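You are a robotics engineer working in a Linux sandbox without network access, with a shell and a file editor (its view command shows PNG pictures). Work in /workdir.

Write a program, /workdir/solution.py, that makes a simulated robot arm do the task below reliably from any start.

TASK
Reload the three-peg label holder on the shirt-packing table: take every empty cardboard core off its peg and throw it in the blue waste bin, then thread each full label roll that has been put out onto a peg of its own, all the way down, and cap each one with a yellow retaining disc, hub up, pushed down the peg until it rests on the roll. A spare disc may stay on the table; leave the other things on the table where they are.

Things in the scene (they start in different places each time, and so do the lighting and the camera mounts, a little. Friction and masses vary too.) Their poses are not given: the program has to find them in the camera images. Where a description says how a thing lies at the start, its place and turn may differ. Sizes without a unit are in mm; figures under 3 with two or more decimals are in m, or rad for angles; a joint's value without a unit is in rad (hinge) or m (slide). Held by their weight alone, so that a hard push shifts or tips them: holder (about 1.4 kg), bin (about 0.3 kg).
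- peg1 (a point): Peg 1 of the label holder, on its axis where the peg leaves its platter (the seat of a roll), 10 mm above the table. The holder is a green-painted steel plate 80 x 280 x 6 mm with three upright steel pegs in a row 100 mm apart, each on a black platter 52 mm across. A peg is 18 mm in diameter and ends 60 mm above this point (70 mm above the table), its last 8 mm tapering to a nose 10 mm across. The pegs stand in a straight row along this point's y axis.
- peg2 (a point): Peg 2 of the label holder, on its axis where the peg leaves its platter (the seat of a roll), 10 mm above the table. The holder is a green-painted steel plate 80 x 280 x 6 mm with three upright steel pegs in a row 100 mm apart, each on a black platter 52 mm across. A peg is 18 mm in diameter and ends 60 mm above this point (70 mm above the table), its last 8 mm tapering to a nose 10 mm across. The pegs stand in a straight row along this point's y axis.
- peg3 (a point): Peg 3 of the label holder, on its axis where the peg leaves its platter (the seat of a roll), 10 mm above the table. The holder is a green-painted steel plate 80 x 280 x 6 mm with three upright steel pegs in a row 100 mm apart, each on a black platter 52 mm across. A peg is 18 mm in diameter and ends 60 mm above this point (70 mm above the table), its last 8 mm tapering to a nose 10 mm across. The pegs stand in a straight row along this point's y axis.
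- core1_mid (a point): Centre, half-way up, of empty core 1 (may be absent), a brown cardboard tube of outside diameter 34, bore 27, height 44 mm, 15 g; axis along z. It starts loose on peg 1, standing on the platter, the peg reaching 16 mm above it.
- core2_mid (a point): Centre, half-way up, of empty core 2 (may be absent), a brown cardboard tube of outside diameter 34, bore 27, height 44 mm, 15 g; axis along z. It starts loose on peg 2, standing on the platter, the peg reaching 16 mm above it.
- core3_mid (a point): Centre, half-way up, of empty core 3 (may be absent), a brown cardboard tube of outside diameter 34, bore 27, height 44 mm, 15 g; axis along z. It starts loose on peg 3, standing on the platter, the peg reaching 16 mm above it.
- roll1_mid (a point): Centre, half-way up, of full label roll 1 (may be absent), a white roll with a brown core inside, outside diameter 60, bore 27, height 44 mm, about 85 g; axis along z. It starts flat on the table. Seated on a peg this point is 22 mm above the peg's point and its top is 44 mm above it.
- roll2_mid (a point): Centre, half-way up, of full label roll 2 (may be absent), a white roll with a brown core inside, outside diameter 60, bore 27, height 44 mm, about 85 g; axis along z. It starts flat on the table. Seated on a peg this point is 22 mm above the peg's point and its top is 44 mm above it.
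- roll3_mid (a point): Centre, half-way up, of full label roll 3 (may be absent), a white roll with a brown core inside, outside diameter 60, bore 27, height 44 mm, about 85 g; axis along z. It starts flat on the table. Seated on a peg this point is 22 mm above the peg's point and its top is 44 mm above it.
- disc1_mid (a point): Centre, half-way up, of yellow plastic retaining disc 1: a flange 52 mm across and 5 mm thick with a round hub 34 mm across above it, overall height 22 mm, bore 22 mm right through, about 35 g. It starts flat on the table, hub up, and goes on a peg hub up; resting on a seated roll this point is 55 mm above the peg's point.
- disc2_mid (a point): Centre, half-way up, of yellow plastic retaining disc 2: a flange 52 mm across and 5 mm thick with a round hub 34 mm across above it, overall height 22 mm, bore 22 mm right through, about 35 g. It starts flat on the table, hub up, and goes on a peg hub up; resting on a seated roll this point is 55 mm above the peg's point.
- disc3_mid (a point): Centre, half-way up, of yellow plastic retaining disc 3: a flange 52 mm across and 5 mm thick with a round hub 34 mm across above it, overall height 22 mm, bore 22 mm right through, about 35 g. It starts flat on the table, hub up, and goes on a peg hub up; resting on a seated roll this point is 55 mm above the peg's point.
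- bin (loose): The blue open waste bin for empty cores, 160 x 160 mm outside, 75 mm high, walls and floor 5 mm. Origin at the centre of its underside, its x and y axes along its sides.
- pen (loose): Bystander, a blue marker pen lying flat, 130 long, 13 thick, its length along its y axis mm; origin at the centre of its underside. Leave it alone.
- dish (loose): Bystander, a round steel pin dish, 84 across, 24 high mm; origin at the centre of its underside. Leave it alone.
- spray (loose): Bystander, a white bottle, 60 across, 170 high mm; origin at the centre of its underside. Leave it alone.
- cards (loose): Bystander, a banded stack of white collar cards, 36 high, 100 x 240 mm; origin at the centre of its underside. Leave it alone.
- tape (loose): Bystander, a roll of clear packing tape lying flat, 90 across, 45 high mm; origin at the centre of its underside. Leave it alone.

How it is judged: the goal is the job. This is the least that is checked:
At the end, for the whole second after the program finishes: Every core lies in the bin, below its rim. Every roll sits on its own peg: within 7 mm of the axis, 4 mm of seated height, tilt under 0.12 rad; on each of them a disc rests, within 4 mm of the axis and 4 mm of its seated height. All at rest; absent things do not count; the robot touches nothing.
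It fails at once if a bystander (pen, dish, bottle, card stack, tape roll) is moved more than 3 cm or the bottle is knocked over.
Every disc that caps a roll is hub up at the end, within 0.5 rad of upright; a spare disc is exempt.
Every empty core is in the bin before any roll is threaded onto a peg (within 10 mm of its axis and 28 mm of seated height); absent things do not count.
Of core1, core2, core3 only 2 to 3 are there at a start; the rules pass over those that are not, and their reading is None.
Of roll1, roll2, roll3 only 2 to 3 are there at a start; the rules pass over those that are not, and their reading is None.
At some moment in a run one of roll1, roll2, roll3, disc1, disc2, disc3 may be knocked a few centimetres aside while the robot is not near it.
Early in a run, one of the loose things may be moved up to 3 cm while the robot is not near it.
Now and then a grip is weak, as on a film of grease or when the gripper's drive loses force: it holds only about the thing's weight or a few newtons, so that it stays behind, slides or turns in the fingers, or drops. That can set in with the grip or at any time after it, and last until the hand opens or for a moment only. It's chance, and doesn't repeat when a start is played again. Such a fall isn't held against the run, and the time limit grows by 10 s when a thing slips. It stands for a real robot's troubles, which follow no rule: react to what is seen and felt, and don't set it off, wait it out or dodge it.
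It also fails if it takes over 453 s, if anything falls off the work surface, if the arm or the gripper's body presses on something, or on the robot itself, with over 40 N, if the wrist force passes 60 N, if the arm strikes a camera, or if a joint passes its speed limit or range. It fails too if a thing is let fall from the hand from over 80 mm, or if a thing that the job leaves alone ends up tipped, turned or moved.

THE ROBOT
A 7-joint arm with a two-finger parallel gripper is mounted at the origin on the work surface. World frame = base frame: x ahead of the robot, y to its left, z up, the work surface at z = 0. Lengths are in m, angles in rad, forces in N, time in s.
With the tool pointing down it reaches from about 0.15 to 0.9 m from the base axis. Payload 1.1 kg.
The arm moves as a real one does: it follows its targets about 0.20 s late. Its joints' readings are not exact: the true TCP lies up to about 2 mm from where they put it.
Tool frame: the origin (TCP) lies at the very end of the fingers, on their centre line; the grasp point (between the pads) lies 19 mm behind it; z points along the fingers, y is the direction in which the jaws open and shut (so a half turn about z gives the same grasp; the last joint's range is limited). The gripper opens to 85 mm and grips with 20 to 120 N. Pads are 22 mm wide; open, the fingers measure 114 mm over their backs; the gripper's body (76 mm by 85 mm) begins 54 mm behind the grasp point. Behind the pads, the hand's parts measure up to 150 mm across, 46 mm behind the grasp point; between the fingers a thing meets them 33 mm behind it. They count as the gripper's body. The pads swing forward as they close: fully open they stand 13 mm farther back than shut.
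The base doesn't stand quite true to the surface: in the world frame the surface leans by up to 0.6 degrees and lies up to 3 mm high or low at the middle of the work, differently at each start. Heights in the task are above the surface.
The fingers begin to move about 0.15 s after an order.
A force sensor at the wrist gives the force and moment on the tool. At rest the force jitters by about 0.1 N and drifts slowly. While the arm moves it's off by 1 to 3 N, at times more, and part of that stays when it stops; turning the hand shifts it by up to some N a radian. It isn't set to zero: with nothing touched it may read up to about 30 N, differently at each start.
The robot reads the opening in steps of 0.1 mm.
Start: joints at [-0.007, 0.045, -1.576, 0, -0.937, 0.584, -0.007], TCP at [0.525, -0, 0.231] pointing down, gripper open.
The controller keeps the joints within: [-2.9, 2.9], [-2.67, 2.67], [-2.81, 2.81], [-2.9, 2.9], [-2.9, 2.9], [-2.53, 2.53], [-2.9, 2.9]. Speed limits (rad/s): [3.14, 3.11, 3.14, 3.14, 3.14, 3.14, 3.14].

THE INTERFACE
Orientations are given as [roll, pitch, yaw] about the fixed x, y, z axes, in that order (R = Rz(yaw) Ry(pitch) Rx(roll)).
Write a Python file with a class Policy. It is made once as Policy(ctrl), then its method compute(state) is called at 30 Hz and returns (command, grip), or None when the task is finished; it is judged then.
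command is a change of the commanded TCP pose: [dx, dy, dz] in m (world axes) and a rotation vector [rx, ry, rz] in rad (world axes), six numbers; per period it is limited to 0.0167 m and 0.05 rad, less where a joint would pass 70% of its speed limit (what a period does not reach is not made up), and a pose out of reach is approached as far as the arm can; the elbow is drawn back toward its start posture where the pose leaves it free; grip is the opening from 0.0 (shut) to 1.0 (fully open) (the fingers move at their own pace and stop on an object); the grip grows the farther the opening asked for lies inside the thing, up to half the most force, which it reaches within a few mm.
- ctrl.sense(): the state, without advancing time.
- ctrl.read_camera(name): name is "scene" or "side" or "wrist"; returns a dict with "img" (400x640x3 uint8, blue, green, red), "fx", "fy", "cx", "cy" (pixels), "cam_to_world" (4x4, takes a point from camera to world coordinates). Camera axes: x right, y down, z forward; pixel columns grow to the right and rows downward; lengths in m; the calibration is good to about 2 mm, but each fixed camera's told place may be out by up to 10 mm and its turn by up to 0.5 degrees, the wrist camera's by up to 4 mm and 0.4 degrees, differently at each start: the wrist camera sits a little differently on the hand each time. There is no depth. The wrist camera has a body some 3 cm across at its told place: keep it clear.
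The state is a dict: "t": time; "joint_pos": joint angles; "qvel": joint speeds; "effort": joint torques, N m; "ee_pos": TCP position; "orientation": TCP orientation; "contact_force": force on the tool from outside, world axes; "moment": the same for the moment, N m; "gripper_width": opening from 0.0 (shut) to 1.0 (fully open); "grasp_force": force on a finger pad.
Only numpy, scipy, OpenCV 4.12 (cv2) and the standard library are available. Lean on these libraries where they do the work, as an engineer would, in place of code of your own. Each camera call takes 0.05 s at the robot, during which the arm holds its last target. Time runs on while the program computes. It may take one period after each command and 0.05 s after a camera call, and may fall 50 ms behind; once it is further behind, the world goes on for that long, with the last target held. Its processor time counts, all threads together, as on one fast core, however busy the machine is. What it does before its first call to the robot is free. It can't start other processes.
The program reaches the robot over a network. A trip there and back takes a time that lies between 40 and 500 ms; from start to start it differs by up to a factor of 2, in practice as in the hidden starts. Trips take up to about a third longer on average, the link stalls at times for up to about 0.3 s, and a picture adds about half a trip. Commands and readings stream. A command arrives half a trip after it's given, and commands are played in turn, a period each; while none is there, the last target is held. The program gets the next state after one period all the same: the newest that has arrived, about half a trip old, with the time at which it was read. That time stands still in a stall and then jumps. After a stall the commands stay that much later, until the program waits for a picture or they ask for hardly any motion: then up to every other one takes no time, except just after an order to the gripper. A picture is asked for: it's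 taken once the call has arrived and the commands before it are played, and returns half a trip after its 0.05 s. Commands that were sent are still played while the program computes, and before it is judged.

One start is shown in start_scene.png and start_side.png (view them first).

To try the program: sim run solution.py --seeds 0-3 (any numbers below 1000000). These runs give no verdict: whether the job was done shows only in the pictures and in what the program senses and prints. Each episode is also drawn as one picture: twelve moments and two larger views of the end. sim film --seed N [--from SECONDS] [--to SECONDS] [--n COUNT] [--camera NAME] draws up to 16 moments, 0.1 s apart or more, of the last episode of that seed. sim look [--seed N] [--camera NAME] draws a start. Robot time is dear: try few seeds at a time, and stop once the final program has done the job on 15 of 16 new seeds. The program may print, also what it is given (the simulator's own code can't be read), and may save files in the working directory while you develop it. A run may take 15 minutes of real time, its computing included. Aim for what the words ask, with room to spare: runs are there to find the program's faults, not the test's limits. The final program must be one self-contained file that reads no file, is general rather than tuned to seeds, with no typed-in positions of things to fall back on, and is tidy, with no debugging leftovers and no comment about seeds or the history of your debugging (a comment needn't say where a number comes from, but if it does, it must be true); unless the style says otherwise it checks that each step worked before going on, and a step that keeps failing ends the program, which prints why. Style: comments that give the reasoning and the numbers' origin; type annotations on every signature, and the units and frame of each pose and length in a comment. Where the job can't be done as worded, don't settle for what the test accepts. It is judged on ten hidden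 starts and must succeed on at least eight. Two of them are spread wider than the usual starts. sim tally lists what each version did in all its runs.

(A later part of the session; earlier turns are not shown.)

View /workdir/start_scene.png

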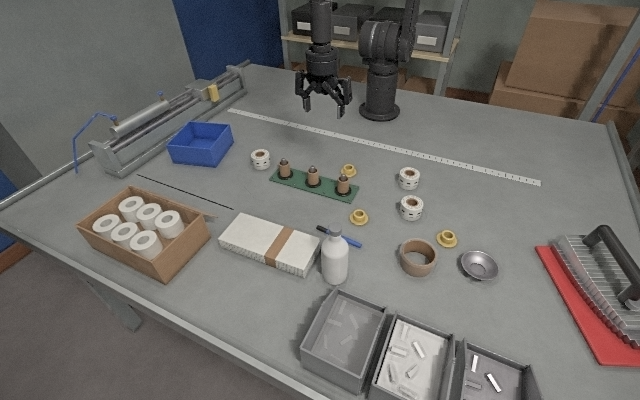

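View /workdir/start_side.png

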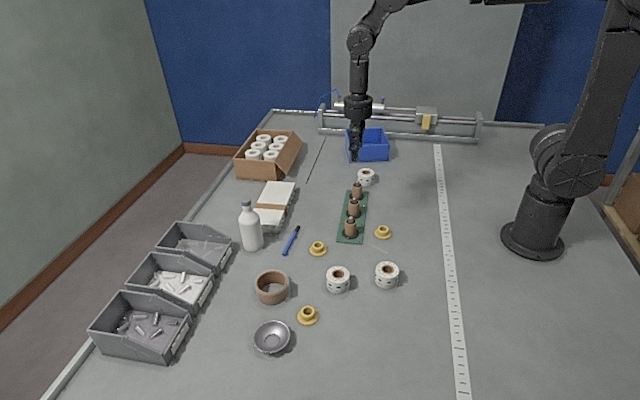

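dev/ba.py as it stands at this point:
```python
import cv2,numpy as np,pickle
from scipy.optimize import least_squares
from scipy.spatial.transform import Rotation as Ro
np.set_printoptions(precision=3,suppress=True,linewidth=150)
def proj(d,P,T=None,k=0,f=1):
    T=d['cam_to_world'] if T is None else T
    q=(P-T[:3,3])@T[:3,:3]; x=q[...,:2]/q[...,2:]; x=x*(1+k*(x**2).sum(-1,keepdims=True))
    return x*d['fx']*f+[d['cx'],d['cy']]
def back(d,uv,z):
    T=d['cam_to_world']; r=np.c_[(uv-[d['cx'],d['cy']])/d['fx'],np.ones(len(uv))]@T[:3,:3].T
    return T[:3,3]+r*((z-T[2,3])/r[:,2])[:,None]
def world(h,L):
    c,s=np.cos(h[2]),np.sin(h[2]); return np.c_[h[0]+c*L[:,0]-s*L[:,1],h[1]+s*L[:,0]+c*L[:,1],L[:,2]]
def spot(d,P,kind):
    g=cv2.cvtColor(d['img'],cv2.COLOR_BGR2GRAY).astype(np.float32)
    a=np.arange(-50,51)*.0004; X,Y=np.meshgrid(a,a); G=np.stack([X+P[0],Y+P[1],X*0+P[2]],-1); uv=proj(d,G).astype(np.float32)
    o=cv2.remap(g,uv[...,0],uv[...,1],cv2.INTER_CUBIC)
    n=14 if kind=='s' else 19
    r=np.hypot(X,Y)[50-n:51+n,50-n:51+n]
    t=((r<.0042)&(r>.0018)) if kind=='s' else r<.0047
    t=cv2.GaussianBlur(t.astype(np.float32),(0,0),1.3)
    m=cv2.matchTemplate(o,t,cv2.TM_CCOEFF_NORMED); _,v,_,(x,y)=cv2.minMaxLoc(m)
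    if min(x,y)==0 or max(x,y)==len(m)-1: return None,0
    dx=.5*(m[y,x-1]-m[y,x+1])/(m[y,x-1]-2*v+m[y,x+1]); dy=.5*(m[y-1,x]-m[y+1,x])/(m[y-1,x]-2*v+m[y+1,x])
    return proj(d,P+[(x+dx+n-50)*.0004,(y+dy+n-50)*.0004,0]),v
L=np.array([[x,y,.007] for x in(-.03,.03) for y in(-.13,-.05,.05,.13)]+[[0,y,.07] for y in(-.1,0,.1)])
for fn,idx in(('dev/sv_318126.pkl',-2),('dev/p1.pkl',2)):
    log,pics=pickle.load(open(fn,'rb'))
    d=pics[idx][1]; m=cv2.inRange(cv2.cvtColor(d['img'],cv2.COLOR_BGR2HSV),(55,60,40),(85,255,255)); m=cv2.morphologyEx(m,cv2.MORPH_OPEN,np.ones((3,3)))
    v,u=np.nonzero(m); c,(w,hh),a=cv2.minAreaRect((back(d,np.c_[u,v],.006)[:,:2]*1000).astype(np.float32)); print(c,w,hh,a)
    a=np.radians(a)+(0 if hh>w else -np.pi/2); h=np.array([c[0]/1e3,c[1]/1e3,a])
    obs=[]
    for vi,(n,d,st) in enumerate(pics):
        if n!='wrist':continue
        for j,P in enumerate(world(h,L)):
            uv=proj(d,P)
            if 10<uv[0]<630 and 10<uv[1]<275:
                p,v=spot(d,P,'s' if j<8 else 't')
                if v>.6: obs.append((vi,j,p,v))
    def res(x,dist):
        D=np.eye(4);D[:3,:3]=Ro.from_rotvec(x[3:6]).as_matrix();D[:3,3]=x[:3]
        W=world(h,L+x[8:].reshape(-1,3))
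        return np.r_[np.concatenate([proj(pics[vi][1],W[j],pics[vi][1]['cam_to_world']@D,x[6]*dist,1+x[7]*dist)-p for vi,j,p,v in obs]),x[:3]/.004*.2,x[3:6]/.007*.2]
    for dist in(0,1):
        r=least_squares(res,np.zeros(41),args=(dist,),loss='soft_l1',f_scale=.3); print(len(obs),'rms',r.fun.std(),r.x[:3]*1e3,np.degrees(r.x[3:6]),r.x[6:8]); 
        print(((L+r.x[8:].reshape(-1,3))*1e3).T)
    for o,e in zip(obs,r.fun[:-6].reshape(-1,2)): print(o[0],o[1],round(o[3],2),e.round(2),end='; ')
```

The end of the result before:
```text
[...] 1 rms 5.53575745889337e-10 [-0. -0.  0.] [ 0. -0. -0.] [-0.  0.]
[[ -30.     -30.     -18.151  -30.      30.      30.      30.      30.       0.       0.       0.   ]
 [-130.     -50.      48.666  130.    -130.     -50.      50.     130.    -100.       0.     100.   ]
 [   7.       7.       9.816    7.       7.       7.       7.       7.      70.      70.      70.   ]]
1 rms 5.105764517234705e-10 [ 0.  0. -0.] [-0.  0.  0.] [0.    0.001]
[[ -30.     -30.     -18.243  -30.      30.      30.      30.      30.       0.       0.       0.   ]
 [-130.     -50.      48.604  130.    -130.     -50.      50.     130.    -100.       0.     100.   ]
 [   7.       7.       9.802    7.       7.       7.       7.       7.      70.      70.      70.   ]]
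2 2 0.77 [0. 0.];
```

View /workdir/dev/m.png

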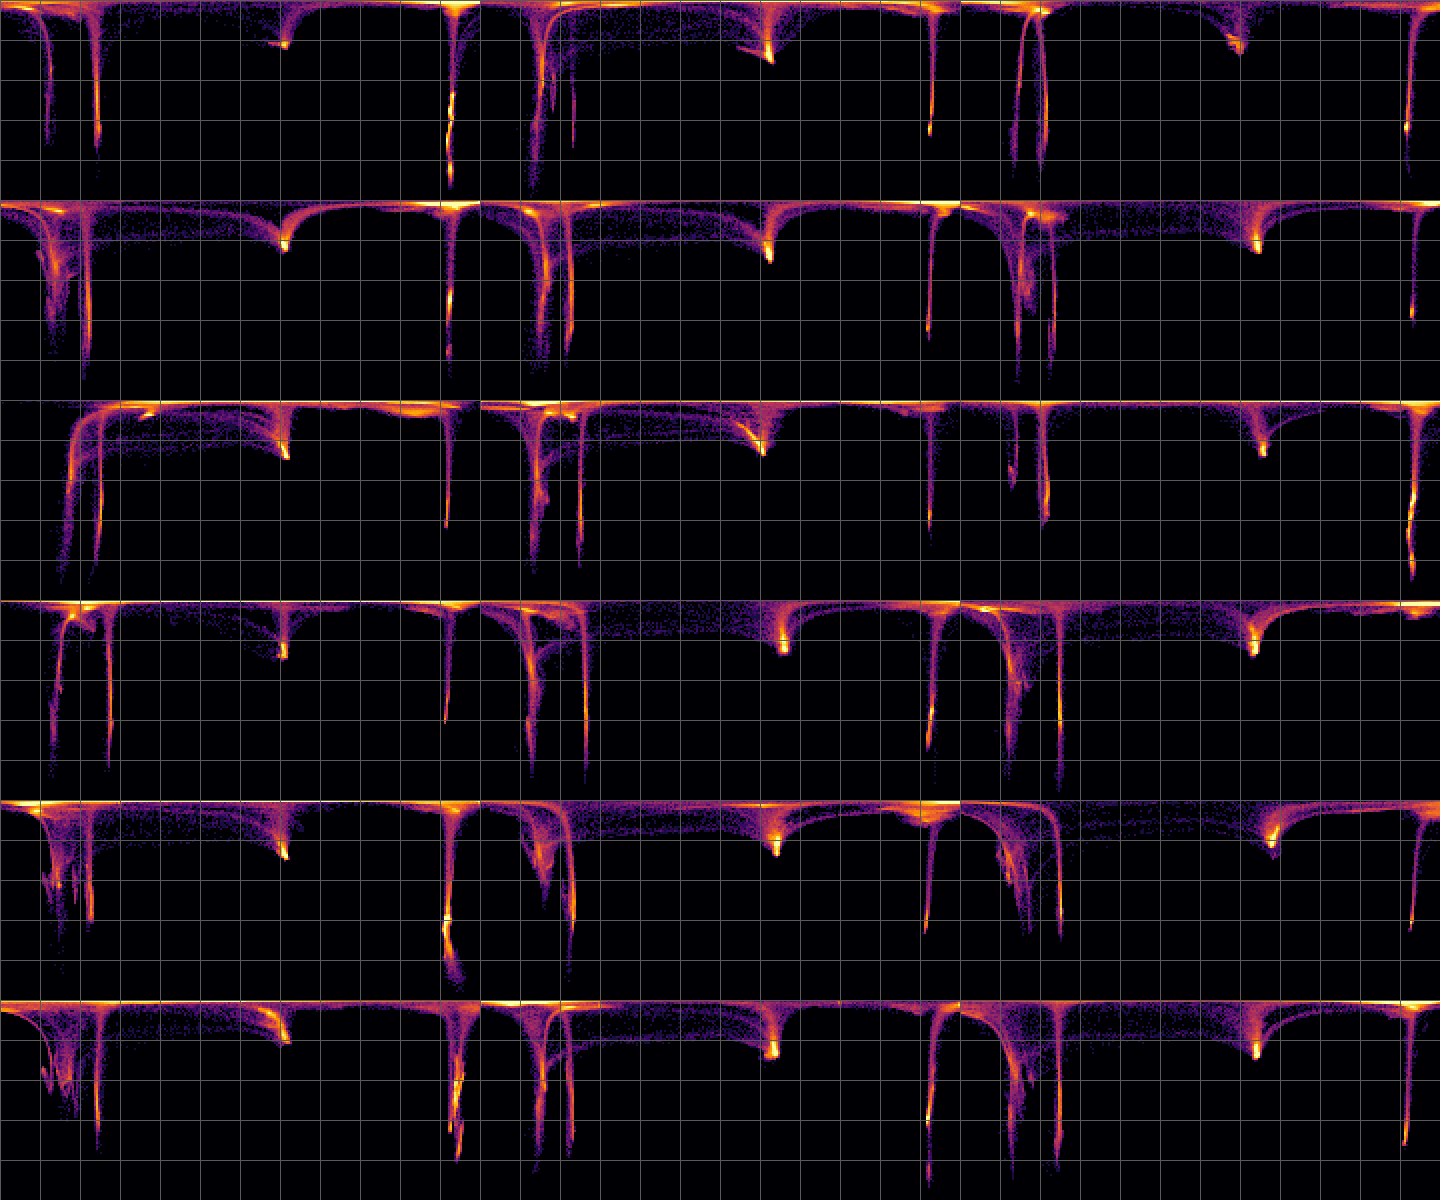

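```bash
cd /workdir; cat > dev/a_head.py <<'E'
"""Reload the three-peg label holder: cores to the bin, rolls onto the pegs, discs on top.

Frames
    world   the robot's base frame, in which it reports and takes orders.
    table   the world frame, tilted and raised so that the work surface is z = 0. It is
            measured at each start, and all planning is done in it.
    tool    origin at the TCP, z along the fingers, y along the jaws' travel, camera at +x.
    own     a thing's frame: origin half-way up its axis, z along the axis (toward a disc's hub).
Lengths are in m, angles in rad, forces in N, times in s, picture places in px (column, row).
A pose is a 4x4 matrix that takes points from the frame it describes to the frame it is given in.
Sizes of things and of the hand come from the task sheet unless their comment says otherwise.
"""
from __future__ import annotations

from collections import deque
from dataclasses import dataclass, field
from typing import Any, Callable, Generator, Optional, Sequence

import cv2
import numpy as np
from scipy.optimize import least_squares
from scipy.spatial.transform import Rotation

cv2.setNumThreads(1)  # all threads' time is charged, so more of them gain nothing

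Array = np.ndarray
Steps = Generator[tuple[Array, float], None, Any]  # yields one (command, grip) per period

# ---------------------------------------------------------------- the things (m)
PLATE_HALF = (0.040, 0.140)  # half sizes, holder frame (y along the row of pegs)
PLATE_TOP = 0.006            # heights above the table
SEAT = 0.010
PEG_TOP = 0.070
PEG_Y = (-0.100, 0.0, 0.100)
# Landmarks in the holder frame: 8 screw heads (triangulated from wrist pictures), 3 peg tips.
SCREWS = [(x, y, 0.0097) for x in (-0.030, 0.030) for y in (-0.130, -0.050, 0.050, 0.130)]
MARKS = np.array(SCREWS + [(0.0, y, PEG_TOP) for y in PEG_Y])
BIN_HALF, BIN_TOP, BIN_WALL = 0.080, 0.075, 0.005
UP = np.array([0.0, 0.0, 1.0])


def circle(radius: float, z: float, count: int = 32) -> Array:
    """Points (m) of a circle about the z axis at height z."""
    a = np.linspace(0, 2 * np.pi, count, endpoint=False)
    return np.c_[radius * np.cos(a), radius * np.sin(a), np.full(count, z)]


def cylinder(radius: float, low: float, high: float) -> Array:
    """Points (m) whose convex hull is a cylinder about the z axis."""
    return np.r_[circle(radius, low), circle(radius, high)]


def box(xs: Sequence[float], ys: Sequence[float], zs: Sequence[float]) -> Array:
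    """All points (m) with one coordinate from each list: a box's corners, or a grid."""
    return np.array([(x, y, z) for x in xs for y in ys for z in zs])


@dataclass(frozen=True)
class Kind:
    """One sort of thing to be handled. Lengths in m, own frame."""
    name: str
    colour: str
    parts: tuple[Array, ...]  # convex pieces that show that colour
    radius: float             # greatest radius
    half: float               # half height
    waist: float              # diameter where the jaws hold it
    grip_z: float             # where the TCP goes on its axis

    def __eq__(self, other: object) -> bool:
        return self is other


# A white roll stands out poorly from a grey table, so it is found by the end of its brown core.
# Cores and rolls are held above their centre of mass, so that they hang upright in a weak grip;
# a disc is held by its hub with the fingertips 3 mm above the flange.
CORE = Kind("core", "brown", (cylinder(0.017, -0.022, 0.022),), 0.017, 0.022, 0.034, -0.002)
ROLL = Kind("roll", "brown", (circle(0.017, 0.022),), 0.030, 0.022, 0.060, -0.007)
DISC = Kind("disc", "yellow", (cylinder(0.026, -0.011, -0.006), cylinder(0.017, -0.006, 0.011)),
            0.026, 0.011, 0.034, -0.004)

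# ---------------------------------------------------------------- the hand (m)
FULL_OPENING = 0.085


def pad_setback(opening: float) -> float:
    """How far (m) the fingertips stand behind the TCP at an opening (m).

    They swing on an arc, near enough a parabola through 0 when shut and 13 mm when open.
    """
    return 0.013 * (opening / FULL_OPENING) ** 2


def finger(opening: float, side: int) -> list[Array]:
    """Convex pieces (m, tool frame) that enclose one finger; side is +1 or -1 along y."""
    face, tip = opening / 2, -pad_setback(opening)
    pad = box((-0.011, 0.011), (face, face + 0.0145), (tip, tip - 0.038))
    knuckle = np.r_[box((-0.014, 0.014), (face + 0.004, face + 0.0145), (tip - 0.024,)),
                    box((-0.020, 0.020), (face + 0.002, face + 0.033), (tip - 0.044,)),
                    box((-0.020, 0.020), (0.010 + face / 2, 0.075), (-0.075,))]
    return [pad * (1, side, 1), knuckle * (1, side, 1)]


# ---------------------------------------------------------------- geometry
def pose(position: Sequence[float], rotvec: Sequence[float] = (0.0, 0.0, 0.0)) -> Array:
    """The pose with this origin (m) and rotation vector (rad)."""
    matrix = np.eye(4)
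    matrix[:3, :3] = cv2.Rodrigues(np.array(rotvec, float))[0]
    matrix[:3, 3] = position
    return matrix


def flat_pose(x: float, y: float, yaw: float) -> Array:
    """The pose (table frame) of something that stands on the table at x, y (m), turned by yaw."""
    return pose((x, y, 0.0), (0.0, 0.0, yaw))


def apply(matrix: Array, points: Array) -> Array:
    """Points (m) taken through a pose."""
    return np.asarray(points) @ matrix[:3, :3].T + matrix[:3, 3]


def yaw_of(matrix: Array) -> float:
    """Heading (rad) of a pose's x axis about the vertical."""
    return float(np.arctan2(matrix[1, 0], matrix[0, 0]))


def gap(a: Array, b: Array) -> float:
    """Distance (m) along the table between two points."""
    return float(np.hypot(a[0] - b[0], a[1] - b[1]))


def hull_distance(points: Array, corners: Array) -> Array:
    """Signed distance of 2-D points from the convex hull of corners, negative inside.

    Beyond a sharp corner it comes out a little short, which errs on the safe side.
    """
    hull = corners[cv2.convexHull(corners.astype(np.float32), returnPoints=False)[:, 0]]
    edge = np.roll(hull, -1, axis=0) - hull
    normal = edge[:, ::-1] * (1, -1) / (np.linalg.norm(edge, axis=1, keepdims=True) + 1e-12)
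    return (points @ normal.T - (hull * normal).sum(1)).max(1)


@dataclass
class Thing:
    """A core, roll or disc where it was last seen."""
    kind: Kind
    pose: Array          # own frame in the table frame
    misfit: float = 0.0  # px, mean distance of its seen outline from the model's

    @property
    def pos(self) -> Array:
        """Its centre (m, table frame)."""
        return self.pose[:3, 3]

    @property
    def tilt(self) -> float:
        """Angle (rad) of its axis from straight up."""
        return float(np.arccos(np.clip(self.pose[2, 2], -1, 1)))


E
cat > dev/b_vision.py <<'E'
# ---------------------------------------------------------------- pictures
# Per colour: hue range (degrees), least saturation, and the blue-green-red weights of a channel
# that steps at its edge. Read from white-balanced wrist pictures under varied lighting.
COLOURS = {
    "brown": (10, 35, 0.20, (-1.0, 0.0, 1.0)),
    "yellow": (36, 68, 0.28, (-1.0, 0.5, 0.5)),
    "green": (115, 170, 0.13, (-0.2, 1.0, -0.8)),
    "blue": (205, 245, 0.25, (1.0, -0.5, -0.5)),
}
MAP_STEP = 0.002                 # m per cell of the table maps
MAP_ORIGIN = (0.10, -0.70)       # m, table frame; the maps span the arm's reach ahead of it
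MAP_SIZE = (430, 700)            # cells along x and y


@dataclass
class Rig:
    """What has been learnt of the robot's own geometry."""
    told_mount: Array                                          # told camera pose, tool frame
    mount_error: Array = field(default_factory=lambda: np.eye(4))  # true camera in the told one
    table: Array = field(default_factory=lambda: np.eye(4))        # table frame in the world


class View:
    """One wrist picture, with its colour masks and its geometry in the table frame."""

    def __init__(self, shot: dict, rig: Rig, opening: float) -> None:
        self.rig, self.told = rig, np.array(shot["cam_to_world"])
        self.focal = np.array([shot["fx"], shot["fy"]])
        self.centre = np.array([shot["cx"], shot["cy"]])
        self.update()
        image = shot["img"].astype(np.float32) / 255
        # The table is grey, so the nearly grey pixels give the colour of the light.
        sample = image[:280:4, ::4].reshape(-1, 3)
        greys = sample[np.ptp(sample, axis=1) < 0.16 * sample.max(1)]
        light = np.median(greys, axis=0) if len(greys) > 100 else np.ones(3, np.float32)
        self.image = image * (light.mean() / light)
        self.grey = cv2.cvtColor(self.image, cv2.COLOR_BGR2GRAY)
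        self.smooth = cv2.GaussianBlur(self.image, (0, 0), 0.8)
        self.hsv = cv2.cvtColor(self.smooth, cv2.COLOR_BGR2HSV)
        self.clear = np.zeros(self.grey.shape, np.uint8)  # 1 where nothing hides the scene
        self.clear[3:-3, 3:-3] = 1
        for piece in finger(opening, 1) + finger(opening, -1):
            self.hide(apply(self.tool, piece))

    def update(self) -> None:
        """Work out the camera's and the tool's pose (table frame) from the rig as now known."""
        told = np.linalg.inv(self.rig.table) @ self.told
        self.camera = told @ self.rig.mount_error
        self.tool = told @ np.linalg.inv(self.rig.told_mount)

    def project(self, points: Array, camera: Optional[Array] = None) -> Array:
        """Pixels of points (m, table frame), seen by this view's camera or one posed as given."""
        camera = self.camera if camera is None else camera
        local = (points - camera[:3, 3]) @ camera[:3, :3]
        return local[..., :2] / np.maximum(local[..., 2:], 0.01) * self.focal + self.centre

    def on_plane(self, pixel: Array, z: float) -> Array:
        """The point (m, table frame) at height z that a pixel shows."""
        ray = self.camera[:3, :3] @ np.r_[(pixel - self.centre) / self.focal, 1.0]
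        return self.camera[:3, 3] + ray * (z - self.camera[2, 3]) / ray[2]

    def hide(self, points: Array) -> None:
        """Ignore the part of the picture behind a convex body (m, table frame), plus 4 px."""
        hull = cv2.convexHull(self.project(points).astype(np.int32))
        cv2.fillConvexPoly(self.clear, hull, 0)
        cv2.polylines(self.clear, [hull], True, 0, 8)

    def sample(self, layer: Array, pixels: Array) -> Array:
        """A picture-sized layer's values at pixels; zero outside the picture."""
        grid = pixels.reshape(-1, 1, 2).astype(np.float32)
        return cv2.remap(layer, grid, None, cv2.INTER_LINEAR).reshape(pixels.shape[:-1])

    def sees(self, points: Array) -> bool:
        """Whether all these points (m, table frame) are in the picture and clear of the hand."""
        return bool(self.sample(self.clear, self.project(points)).all())

    def from_above(self, layer: Array, corner: Sequence[float], step: float,
                   size: tuple[int, int]) -> Array:
        """A layer redrawn on a level grid: first cell at corner (m, table frame), step m a cell."""
        cells = np.float32([(0, 0), (1, 0), (1, 1), (0, 1)]) * np.float32(size)
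        pixels = self.project(np.c_[cells * step, np.zeros(4)] + corner)
        warp = cv2.getPerspectiveTransform(cells, pixels.astype(np.float32))
        return cv2.warpPerspective(layer, warp, size, flags=cv2.INTER_LINEAR | cv2.WARP_INVERSE_MAP)

    def mask(self, colour: str) -> Array:
        """1 where the picture shows the colour; near-black pixels have no reliable hue."""
        low, high, saturation, _ = COLOURS[colour]
        found = cv2.inRange(self.hsv, (low, saturation, 0.10), (high, 1.0, 2.0)) // 255
        return cv2.morphologyEx(found, cv2.MORPH_OPEN, np.ones((2, 2), np.uint8))

    def outlines(self, colour: str) -> list[tuple[Array, float]]:
        """Each patch of a colour: sub-pixel points of its outline, and the share of it in view.

        Only points on the patch's convex hull are kept, which drops the bites that things in
        front take out of it. Each is then moved to the steepest change of colour near it, so
        that the outline does not depend on the thresholds.
        """
        channel = self.smooth @ np.float32(COLOURS[colour][3])
        mask = cv2.morphologyEx(self.mask(colour), cv2.MORPH_CLOSE, np.ones((3, 3), np.uint8))
        found = []
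        for contour in cv2.findContours(mask, cv2.RETR_EXTERNAL, cv2.CHAIN_APPROX_NONE)[0]:
            if cv2.contourArea(contour) < 60:
                continue
            points = contour[:, 0].astype(float)
            along = np.roll(points, -4, axis=0) - np.roll(points, 4, axis=0)
            out = along[:, ::-1] * (-1, 1) / (np.linalg.norm(along, axis=1, keepdims=True) + 1e-9)
            clear = self.sample(self.clear, points) > 0
            keep = np.flatnonzero(clear & (hull_distance(points, points) > -2.0))
            keep = keep[::1 + len(keep) // 150]
            if len(keep) < 20:
                continue
            points, out = points[keep], out[keep]
            reach = np.arange(-3.0, 3.1, 0.5)
            fall = -np.diff(self.sample(channel, points[:, None] + out[:, None] * reach[:, None]))
            weight = np.maximum(fall - 0.5 * fall.max(1, keepdims=True), 0) + 1e-9
            shift = weight @ (reach[1:] - 0.25) / weight.sum(1)
            found.append((points + out * shift[:, None], float(clear.mean())))
        return found

    def off_outline(self, outline: Array, parts: Sequence[Array], where: Array) -> Array:
        """Signed distance (px) of outline points from a body posed at where (table frame)."""
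        return np.min([hull_distance(outline, self.project(apply(where, p))) for p in parts], axis=0)


def fit_outline(sights: Sequence[tuple[View, Array]], parts: Sequence[Array],
                place: Callable[[Array], Array], count: int) -> tuple[Array, float]:
    """Fit a body to its outline in one or more views.

    place turns count numbers, in units of about a millimetre and zero at the first guess, into
    a pose. Returns the best pose (table frame) and the mean misfit (px).
    """
    def misses(x: Array) -> Array:
        where = place(x)
        return np.concatenate([view.off_outline(outline, parts, where) for view, outline in sights])

    # The faint pull toward the first guess fixes whatever the outline leaves open.
    result = least_squares(lambda x: np.r_[misses(x), 0.02 * x], np.zeros(count), loss="soft_l1",
                           f_scale=0.7, x_scale=5.0, xtol=1e-3, ftol=1e-3, max_nfev=25)
    return place(result.x), float(np.abs(result.fun[:-count]).mean())


def fit_upright(view: View, outline: Array, kind: Kind, z: float) -> Thing:
    """The upright thing, its centre at height z (m, table frame), that best fits an outline."""
    seen_z = z + float(np.concatenate(kind.parts)[:, 2].mean())
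    x, y, _ = view.on_plane((outline.min(0) + outline.max(0)) / 2, seen_z)
    return Thing(kind, *fit_outline([(view, outline)], kind.parts,
                                    lambda d: pose((x + d[0] / 1e3, y + d[1] / 1e3, z)), 2))


def span(view: View, outline: Array, z: float) -> float:
    """Greatest width (m) of an outline, if what it shows is at height z (m, table frame)."""
    middle, radius = cv2.minEnclosingCircle(outline.astype(np.float32))
    point = view.on_plane(np.array(middle), z)
    return float(2 * radius * ((point - view.camera[:3, 3]) @ view.camera[:3, 2]) / view.focal[0])


def find_upright(view: View, kind: Kind, base: float = 0.0, in_view: float = 0.9) -> list[Thing]:
    """Things of a kind that stand upright at height base (m, table frame).

    in_view is the least share of a thing's outline that must be clear of the hand and the frame.
    """
    found = []
    size = 2 * max(float(part[:, 0].max()) for part in kind.parts)
    for outline, share in view.outlines(kind.colour):
        if share >= in_view and 0.75 < span(view, outline, base + kind.half) / size < 2.0:
            thing = fit_upright(view, outline, kind, base + kind.half)
            found.append(thing)
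    return found


# ---------------------------------------------------------------- the holder and the calibration
def table_map(views: Sequence[View], layers: Sequence[Array], z: float) -> Array:
    """The mean of one layer per view, drawn on the table map as if all lay at height z (m)."""
    corner = (*MAP_ORIGIN, z)
    total, count = 0.0, 0.0
    for view, layer in zip(views, layers):
        clear = view.clear.astype(np.float32)
        total = total + view.from_above(layer * clear, corner, MAP_STEP, MAP_SIZE)
        count = count + view.from_above(clear, corner, MAP_STEP, MAP_SIZE)
    return total / np.maximum(count, 1.0)


def find_rectangle(views: Sequence[View], colour: str, z: float) -> Optional[tuple[Array, Array]]:
    """The largest patch of a colour at height z (m): its pose (table frame, y along its length)
    and its two sizes (m)."""
    patch = (table_map(views, [view.mask(colour) for view in views], z) > 0.3).astype(np.uint8)
    patch = cv2.morphologyEx(patch, cv2.MORPH_CLOSE, np.ones((7, 7), np.uint8))
    contours = cv2.findContours(patch, cv2.RETR_EXTERNAL, cv2.CHAIN_APPROX_SIMPLE)[0]
    if not contours:
        return None
    middle, sizes, degrees = cv2.minAreaRect(max(contours, key=cv2.contourArea))
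    yaw = np.radians(degrees + (90 if sizes[0] > sizes[1] else 0))
    x, y = np.array(middle) * MAP_STEP + MAP_ORIGIN
    return flat_pose(x, y, (yaw + np.pi / 2) % np.pi - np.pi / 2), np.sort(sizes) * MAP_STEP


def find_marks(view: View, holder: Array, reach: float) -> list[tuple[int, Array]]:
    """The holder's landmarks within reach (m) of where its pose (table frame) puts them.

    Returns (index into MARKS, pixel) for each. A screw head shows as a bright ring, a peg tip as
    a bright spot; their radii were read from wrist pictures.
    """
    step, half = 0.0004, 18  # m a cell; the pattern's half size in cells
    radius = np.hypot(*np.mgrid[-half:half + 1, -half:half + 1]) * step
    patterns = [cv2.GaussianBlur(np.float32(shape), (0, 0), 1.3)
                for shape in ((radius > 0.0018) & (radius < 0.0042), radius < 0.0047)]
    play = int(reach / step)
    found = []
    for index, point in enumerate(apply(holder, MARKS)):
        corner = point - np.array([1, 1, 0]) * (half + play) * step
        patch = view.from_above(view.grey, corner, step, (2 * (half + play) + 1,) * 2)
        score = cv2.matchTemplate(patch, patterns[index >= len(SCREWS)], cv2.TM_CCOEFF_NORMED)
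        _, best, _, (col, row) = cv2.minMaxLoc(score)
        if best < 0.6 or not (0 < col < 2 * play and 0 < row < 2 * play):
            continue
        # A parabola through the peak and its neighbours places it between the cells.
        fine = [(a - c) / (2 * (a - 2 * b + c) - 1e-9)
                for a, b, c in (score[row, col - 1:col + 2], score[row - 1:row + 2, col])]
        point = point + np.array([col + fine[0] - play, row + fine[1] - play, 0]) * step
        if view.sees(point + circle(0.005, 0.0, 4)):
            found.append((index, view.project(point)))
    return found


def calibrate(views: Sequence[View], holder: Array) -> Optional[Array]:
    """Fit the camera's mount, the table frame and the holder to the landmarks in all views.

    holder is a rough pose (table frame). Updates the rig and returns the holder's exact pose, or
    None, leaving the rig as it was, if the landmarks do not agree.
    """
    rig = views[0].rig
    before = rig.mount_error, rig.table
    # Expected errors, from the task sheet: mount (m, rad), table height (m) and lean (rad),
    # then loose bounds on the holder's x, y (m) and yaw (rad).
    spread = np.array([0.003] * 3 + [0.005] * 3 + [0.003, 0.007, 0.007] + [0.05, 0.05, 0.2])
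    middle, yaw = holder[:3, 3], yaw_of(holder)

    def unpack(x: Array) -> tuple[Array, Array, Array]:
        x = x * spread
        table = pose(middle + x[6] * UP, (x[7], x[8], 0.0)) @ pose(-middle)
        return pose(x[:3], x[3:6]), table, flat_pose(middle[0] + x[9], middle[1] + x[10], yaw + x[11])

    def misses(x: Array, seen: list[tuple[View, int, Array]]) -> Array:
        mount, table, where = unpack(x)
        marks = apply(table @ where, MARKS)  # world frame, like the told camera poses
        return np.concatenate([view.project(marks[i], view.told @ mount) - pixel
                               for view, i, pixel in seen] + [0.2 * x])

    x, good = np.zeros(len(spread)), np.zeros(0, bool)
    for reach in (0.016, 0.004):  # first as far as the told mount can be out, then narrowly
        seen = [(view, *mark) for view in views for mark in find_marks(view, holder, reach)]
        if len(seen) < 15:
            break
        for loss, scale in (("soft_l1", 1.0), ("cauchy", 0.4)):
            result = least_squares(misses, x, args=(seen,), loss=loss, f_scale=scale, max_nfev=30)
            x = result.x
        good = np.linalg.norm(result.fun[:-len(x)].reshape(-1, 2), axis=1) < 1.0
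        rig.mount_error, rig.table, holder = unpack(x)
        for view in views:
            view.update()
    DBG("calib", len(good), good.sum(), (x * spread * 1e3).round(2), result.fun[:-len(x)].std().round(2))
    if good.sum() >= 20 and good.mean() > 0.75:
        return holder
    rig.mount_error, rig.table = before
    return None


def refit_holder(view: View, holder: Array) -> Optional[Array]:
    """The holder's pose (table frame) from one close view; None unless 3 landmarks agree on it."""
    seen = find_marks(view, holder, 0.007)
    if len(seen) < 3:
        return None
    marks, pixels = MARKS[[i for i, _ in seen]], np.array([pixel for _, pixel in seen])

    def place(x: Array) -> Array:
        return holder @ flat_pose(x[0] / 1e3, x[1] / 1e3, x[2] / 100)

    result = least_squares(lambda x: (view.project(apply(place(x), marks)) - pixels).ravel(),
                           np.zeros(3), loss="soft_l1", f_scale=0.5)
    good = np.linalg.norm(result.fun.reshape(-1, 2), axis=1) < 2.0
    DBG("refit", len(seen), good.sum(), result.x.round(2), result.fun.std().round(2))
    return place(result.x) if good.sum() >= 3 else None


def fit_bin(views: Sequence[View], guess: Array) -> Optional[Array]:
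    """The bin's pose (table frame) from its blue outline, starting at a guess; None if unseen."""
    body = box((-BIN_HALF, BIN_HALF), (-BIN_HALF, BIN_HALF), (0.0, BIN_TOP))
    sights = [(view, outline) for view in views for outline, _ in view.outlines("blue")
              if span(view, outline, BIN_TOP) > BIN_HALF * 1.6
              and gap(view.on_plane(outline.mean(0), BIN_TOP / 2), guess[:3, 3]) < 0.11]
    if not sights:
        return None
    where, misfit = fit_outline(sights, [body],
                                lambda d: guess @ flat_pose(d[0] / 1e3, d[1] / 1e3, d[2] / 100), 3)
    DBG("bin", len(sights), where[:2, 3].round(4), round(yaw_of(where), 3), round(misfit, 2))
    return where if misfit < 4.0 else None


# ---------------------------------------------------------------- bystanders
def edge_field(views: Sequence[View], z: float) -> tuple[Array, Array]:
    """Table maps of the edges at height z (m): cosine and sine of twice their direction.

    Edges that really are at that height fall on each other from all views; others are diluted.
    Their strength is capped so that a faint full outline beats a few glaring lines.
    """
    cos, sin, count = 0.0, 0.0, 0.0
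    corner = (*MAP_ORIGIN, z)
    for view in views:
        flat = view.from_above(view.smooth, corner, MAP_STEP, MAP_SIZE)
        clear = cv2.erode(view.from_above(view.clear, corner, MAP_STEP, MAP_SIZE), None)
        gx, gy = (cv2.Sobel(flat, cv2.CV_32F, *order) for order in ((1, 0), (0, 1)))
        xx, yy, xy = (cv2.transform(a * b, np.ones((1, 3))) for a, b in ((gx, gx), (gy, gy), (gx, gy)))
        weight = clear / (xx + yy + 0.03)
        cos, sin, count = cos + (xx - yy) * weight, sin + 2 * xy * weight, count + clear.astype(np.float32)
    count = np.maximum(count, 1.0)
    return cos / count, sin / count


def outline_score(edges: tuple[Array, Array], outline: Array) -> Array:
    """For each map cell, how well (up to 1) a closed outline (m) centred there lies on edges."""
    along = np.roll(outline, -1, axis=0) - np.roll(outline, 1, axis=0)
    twice = 2 * np.arctan2(along[:, 0], -along[:, 1])
    half = int(np.abs(outline[:, :2]).max() / MAP_STEP) + 2
    cols, rows = np.rint(outline[:, :2] / MAP_STEP).astype(int).T + half
    score = 0.0
    for layer, weights in zip(edges, (np.cos(twice), np.sin(twice))):
        kernel = np.zeros((2 * half + 1,) * 2, np.float32)
        np.add.at(kernel, (rows, cols), weights / len(outline))
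        score = score + cv2.filter2D(layer, -1, kernel, borderType=cv2.BORDER_CONSTANT)
    return score


E
cat > dev/off.py <<'E'
import pickle,sys,time
def DBG(*a): print('  #',*a)
exec(open('/workdir/dev/a_head.py').read().replace('from __future__ import annotations','')+open('/workdir/dev/b_vision.py').read())
np.set_printoptions(precision=4,suppress=True,linewidth=170)
def load(fn):
    log,pics=pickle.load(open(fn,'rb'))[:2]; pics=[p for p in pics if p[0]=='wrist']
    st=log[0][0]; T=pose(st['ee_pos'],Rotation.from_euler('xyz',st['orientation']).as_rotvec())
    rig=Rig(np.linalg.inv(T)@pics[0][1]['cam_to_world'])
    return log,pics,rig,[View(d,rig,st['gripper_width']*.085) for n,d,st in pics]
E
cat > dev/t1.py <<'E'
exec(open('/workdir/dev/off.py').read())
for fn in ('dev/sv_318126.pkl','dev/p1.pkl'):
    t=time.process_time(); log,pics,rig,V=load(fn); print('load',time.process_time()-t)
    h,sz=find_rectangle(V[:6],'green',.006); print(h[:2,3],yaw_of(h),sz)
    for sub in (V[:6],V[:8],V):
        rig.mount_error=np.eye(4);rig.table=np.eye(4)
        for v in V:v.update()
        t=time.process_time(); H=calibrate(sub,h); print('cal',time.process_time()-t)
    b,sz=find_rectangle(V[:6],'blue',.05); print(b[:2,3],yaw_of(b),sz); fit_bin(V[:6],b)
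    for i,v in enumerate(V):
        refit_holder(v,H); t=time.process_time()
        for k in (ROLL,CORE,DISC): print(i,k.name,[(tuple((x.pos[:2]*1e3).round(1).tolist()),round(x.misfit,2)) for x in find_upright(v,k)])
        print(time.process_time()-t)
    ims=[]
    for v in V[:9]:
        a=(v.image*255).clip(0,255).astype(np.uint8); a[v.clear==0,2]=150
        for c in COLOURS:
            for o,s in v.outlines(c):
                for p in o.round().astype(int): cv2.circle(a,tuple(p),1,(0,255,255) if c!='yellow' else (255,0,255),-1)
        ims.append(a)
    cv2.imwrite('dev/m.png',np.vstack([np.hstack([ims[i] for i in r]) for r in((0,1),(3,4),(7,8))]))
E
python3 dev/t1.py
```

View /workdir/dev/m.png

```text
load 1.2085686510000002
[0.6862 0.0329] 0.0487418483832811 [0.0831 0.2802]
  # calib 27 27 [-1.82 -0.21 -0.96 -1.05  3.07  4.83 -0.84 -0.92 -2.88  1.14 -0.26 -6.22] 0.24
cal 0.25280521899999986
  # calib 43 42 [-1.42  1.07 -1.29  1.4   2.45  5.93 -0.88 -2.51 -2.64  1.13 -0.61 -6.6 ] 0.29
cal 0.36411124799999994
  # calib 53 52 [-1.51  1.27 -1.    1.78  2.63  6.1  -0.94 -2.77 -2.44  1.02 -0.69 -6.9 ] 0.29
cal 0.349323799
[ 0.3568 -0.3833] -0.2662520599837075 [0.1858 0.2147]
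  # bin 1 [ 0.3542 -0.407 ] -0.269 1.2
0 roll [((521.3, -170.4), 0.36)]
0 core [((521.4, -170.1), 3.28)]
0 disc [((463.4, 29.0), 0.85), ((474.2, 190.2), 0.94)]
0.029285228999999635
  # refit 4 4 [-0.31 -0.61  0.37] 0.21
1 roll [((685.1, -83.4), 4.51), ((521.0, -171.4), 0.17)]
1 core [((694.3, -58.4), 0.58), ((519.2, -144.7), 2.46)]
1 disc []
0.020652944000000062
  # refit 10 10 [ 0.18  0.09 -0.06] 0.18
2 roll [((677.5, 122.6), 4.89), ((682.9, 28.1), 3.83), ((685.4, -74.0), 2.61), ((521.2, -170.9), 0.09)]
2 core [((686.1, 142.1), 0.62), ((690.0, 38.6), 0.76), ((693.9, -64.3), 0.71), ((520.9, -170.1), 0.73)]
2 disc [((474.7, 191.6), 0.6), ((463.5, 29.3), 0.58)]
0.04266089500000003
  # refit 6 6 [-0.02  0.39  0.01] 0.21
3 roll [((542.5, 302.2), 0.16), ((391.5, 248.5), 0.13), ((680.3, 130.7), 2.55), ((682.7, 32.4), 2.47)]
3 core [((542.5, 302.3), 2.2), ((391.6, 248.7), 2.15), ((685.1, 134.4), 1.05), ((689.3, 32.6), 0.48)]
3 disc [((490.1, 399.4), 0.62), ((474.7, 190.4), 0.5), ((463.7, 29.5), 0.43)]
0.04980333399999992
4 roll [((392.7, 247.8), 0.18), ((543.6, 300.2), 0.1)]
4 core [((378.2, 227.8), 2.57), ((543.5, 299.9), 2.1)]
4 disc [((464.2, 29.5), 0.72), ((475.3, 189.6), 0.66), ((491.1, 396.9), 0.68)]
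0.036056622999999455
  # refit 6 6 [ 0.15  0.43 -0.19] 0.22
5 roll [((522.3, -169.6), 0.2), ((684.8, 37.3), 3.0), ((680.6, 134.3), 2.23), ((392.5, 247.9), 0.1)]
5 core [((518.7, -204.0), 2.39), ((690.1, 28.5), 0.72), ((685.9, 130.4), 1.05), ((385.0, 249.1), 3.24)]
5 disc [((464.3, 29.6), 0.66), ((475.6, 190.2), 0.54)]
0.04160253399999991
  # refit 6 6 [-0.15  0.   -0.02] 0.35
6 roll [((690.6, -62.3), 5.76), ((686.9, 32.5), 2.62)]
6 core [((692.4, -73.5), 0.62), ((688.2, 29.7), 0.78)]
6 disc [((463.8, 28.8), 1.09)]
0.028738617000000133
  # refit 10 10 [-0.07 -0.04  0.11] 0.22
7 roll [((683.1, 130.2), 6.47), ((688.0, 30.0), 3.28), ((691.7, -67.7), 2.81)]
7 core [((680.3, 137.6), 0.73), ((684.9, 33.3), 0.68), ((689.5, -69.8), 0.63)]
7 disc [((463.0, 28.9), 1.02)]
0.033593489000000254
  # refit 10 10 [-0.   -0.1  -0.04] 0.27
8 roll [((680.7, 123.6), 7.33), ((685.4, 27.3), 5.33), ((690.6, -68.4), 2.47)]
8 core [((683.9, 141.7), 0.62), ((688.0, 37.1), 0.48), ((692.4, -66.3), 0.39)]
8 disc [((463.5, 29.1), 1.15)]
0.03229388399999955
load 1.2653630410000005
[ 0.5252 -0.0687] 0.16697016355960992 [0.0835 0.2825]
  # calib 40 38 [ 1.83 -1.09 -1.06  0.68  0.23  6.49 -0.58 -3.93 -2.37  0.98 -1.72 -0.87] 0.27
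cal 0.22473269099999982
  # calib 50 46 [ 1.91 -1.7  -1.11 -0.98 -0.    6.4  -0.57 -4.92 -0.85  0.91 -1.75 -0.87] 0.49
cal 0.3321037960000002
  # calib 54 49 [ 1.87 -1.7  -1.08 -0.97  0.09  6.41 -0.57 -4.77 -0.8   0.91 -1.75 -0.87] 0.55
cal 0.39562878400000034
[ 0.4862 -0.4061] 0.21406066065233875 [0.162  0.1831]
  # bin 1 [ 0.4952 -0.3979] 0.218 0.41
  # refit 10 10 [0.02 0.05 0.2 ] 0.28
0 roll [((418.9, -57.7), 0.19), ((509.7, 28.0), 3.26), ((544.0, -166.6), 5.88)]
0 core [((418.5, -57.6), 2.99), ((506.0, 29.3), 0.61), ((540.3, -174.8), 0.49)]
0 disc []
0.03791889999999931
  # refit 5 5 [ 0.01 -0.1  -0.12] 0.19
1 roll [((419.8, -55.5), 0.17)]
1 core [((410.1, -31.4), 3.72)]
1 disc [((388.8, -177.4), 0.48)]
0.023611235999999813
  # refit 8 8 [ 0.03  0.11 -0.02] 0.13
2 roll [((419.8, -57.3), 0.14), ((509.8, 28.6), 1.05)]
2 core [((419.3, -57.5), 2.09), ((509.9, 30.0), 0.73)]
2 disc [((388.8, -178.6), 0.62), ((412.8, 161.7), 0.49)]
0.03665997700000023
  # refit 3 3 [ 0.3  -0.13  0.28] 0.2
3 roll [((509.2, 36.5), 5.79), ((514.9, 287.2), 0.16), ((524.5, 398.0), 0.15)]
3 core [((509.5, 21.4), 0.58), ((515.0, 288.0), 1.22), ((526.7, 415.8), 4.37)]
3 disc [((387.3, 319.8), 0.39), ((412.9, 159.2), 0.37)]
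0.050029808000000564
  # refit 9 9 [-0.02  0.07 -0.05] 0.35
4 roll [((539.1, -158.3), 6.3), ((420.2, -58.0), 0.15), ((510.0, 27.9), 1.97)]
4 core [((545.3, -177.3), 0.53), ((420.0, -58.3), 2.71), ((511.6, 26.1), 0.62)]
4 disc [((389.0, -179.7), 0.55)]
0.05467131199999997
  # refit 5 5 [-0.11  0.02 -0.24] 0.16
5 roll [((509.1, 28.9), 2.62), ((420.3, -56.8), 0.12)]
5 core [((510.9, 31.5), 2.3), ((420.0, -56.3), 0.54)]
5 disc [((413.5, 163.1), 0.48)]
0.04229440399999973
  # refit 5 4 [-0.15 -0.   -0.12] 0.83
6 roll [((419.5, -57.7), 0.19), ((510.0, 29.1), 1.22)]
6 core [((419.1, -57.7), 3.76), ((509.9, 30.0), 1.74)]
6 disc [((388.4, -179.2), 1.02), ((412.4, 162.4), 0.72)]
0.03295519500000044
  # refit 5 4 [-0.19 -0.01 -0.12] 0.81
7 roll [((419.5, -57.7), 0.2), ((510.0, 29.1), 1.42)]
7 core [((419.1, -57.7), 3.85), ((509.9, 30.1), 1.69)]
7 disc [((388.4, -179.3), 1.03), ((412.4, 162.3), 0.71)]
0.027576354999999886
  # refit 4 4 [-1.12 -0.08 -1.01] 0.49
8 roll [((419.5, -57.7), 0.19), ((510.1, 29.2), 1.19)]
8 core [((419.1, -57.7), 3.79), ((510.0, 30.0), 1.77)]
8 disc [((388.3, -179.3), 1.02), ((412.4, 162.3), 0.73)]
0.026342155000000034
```

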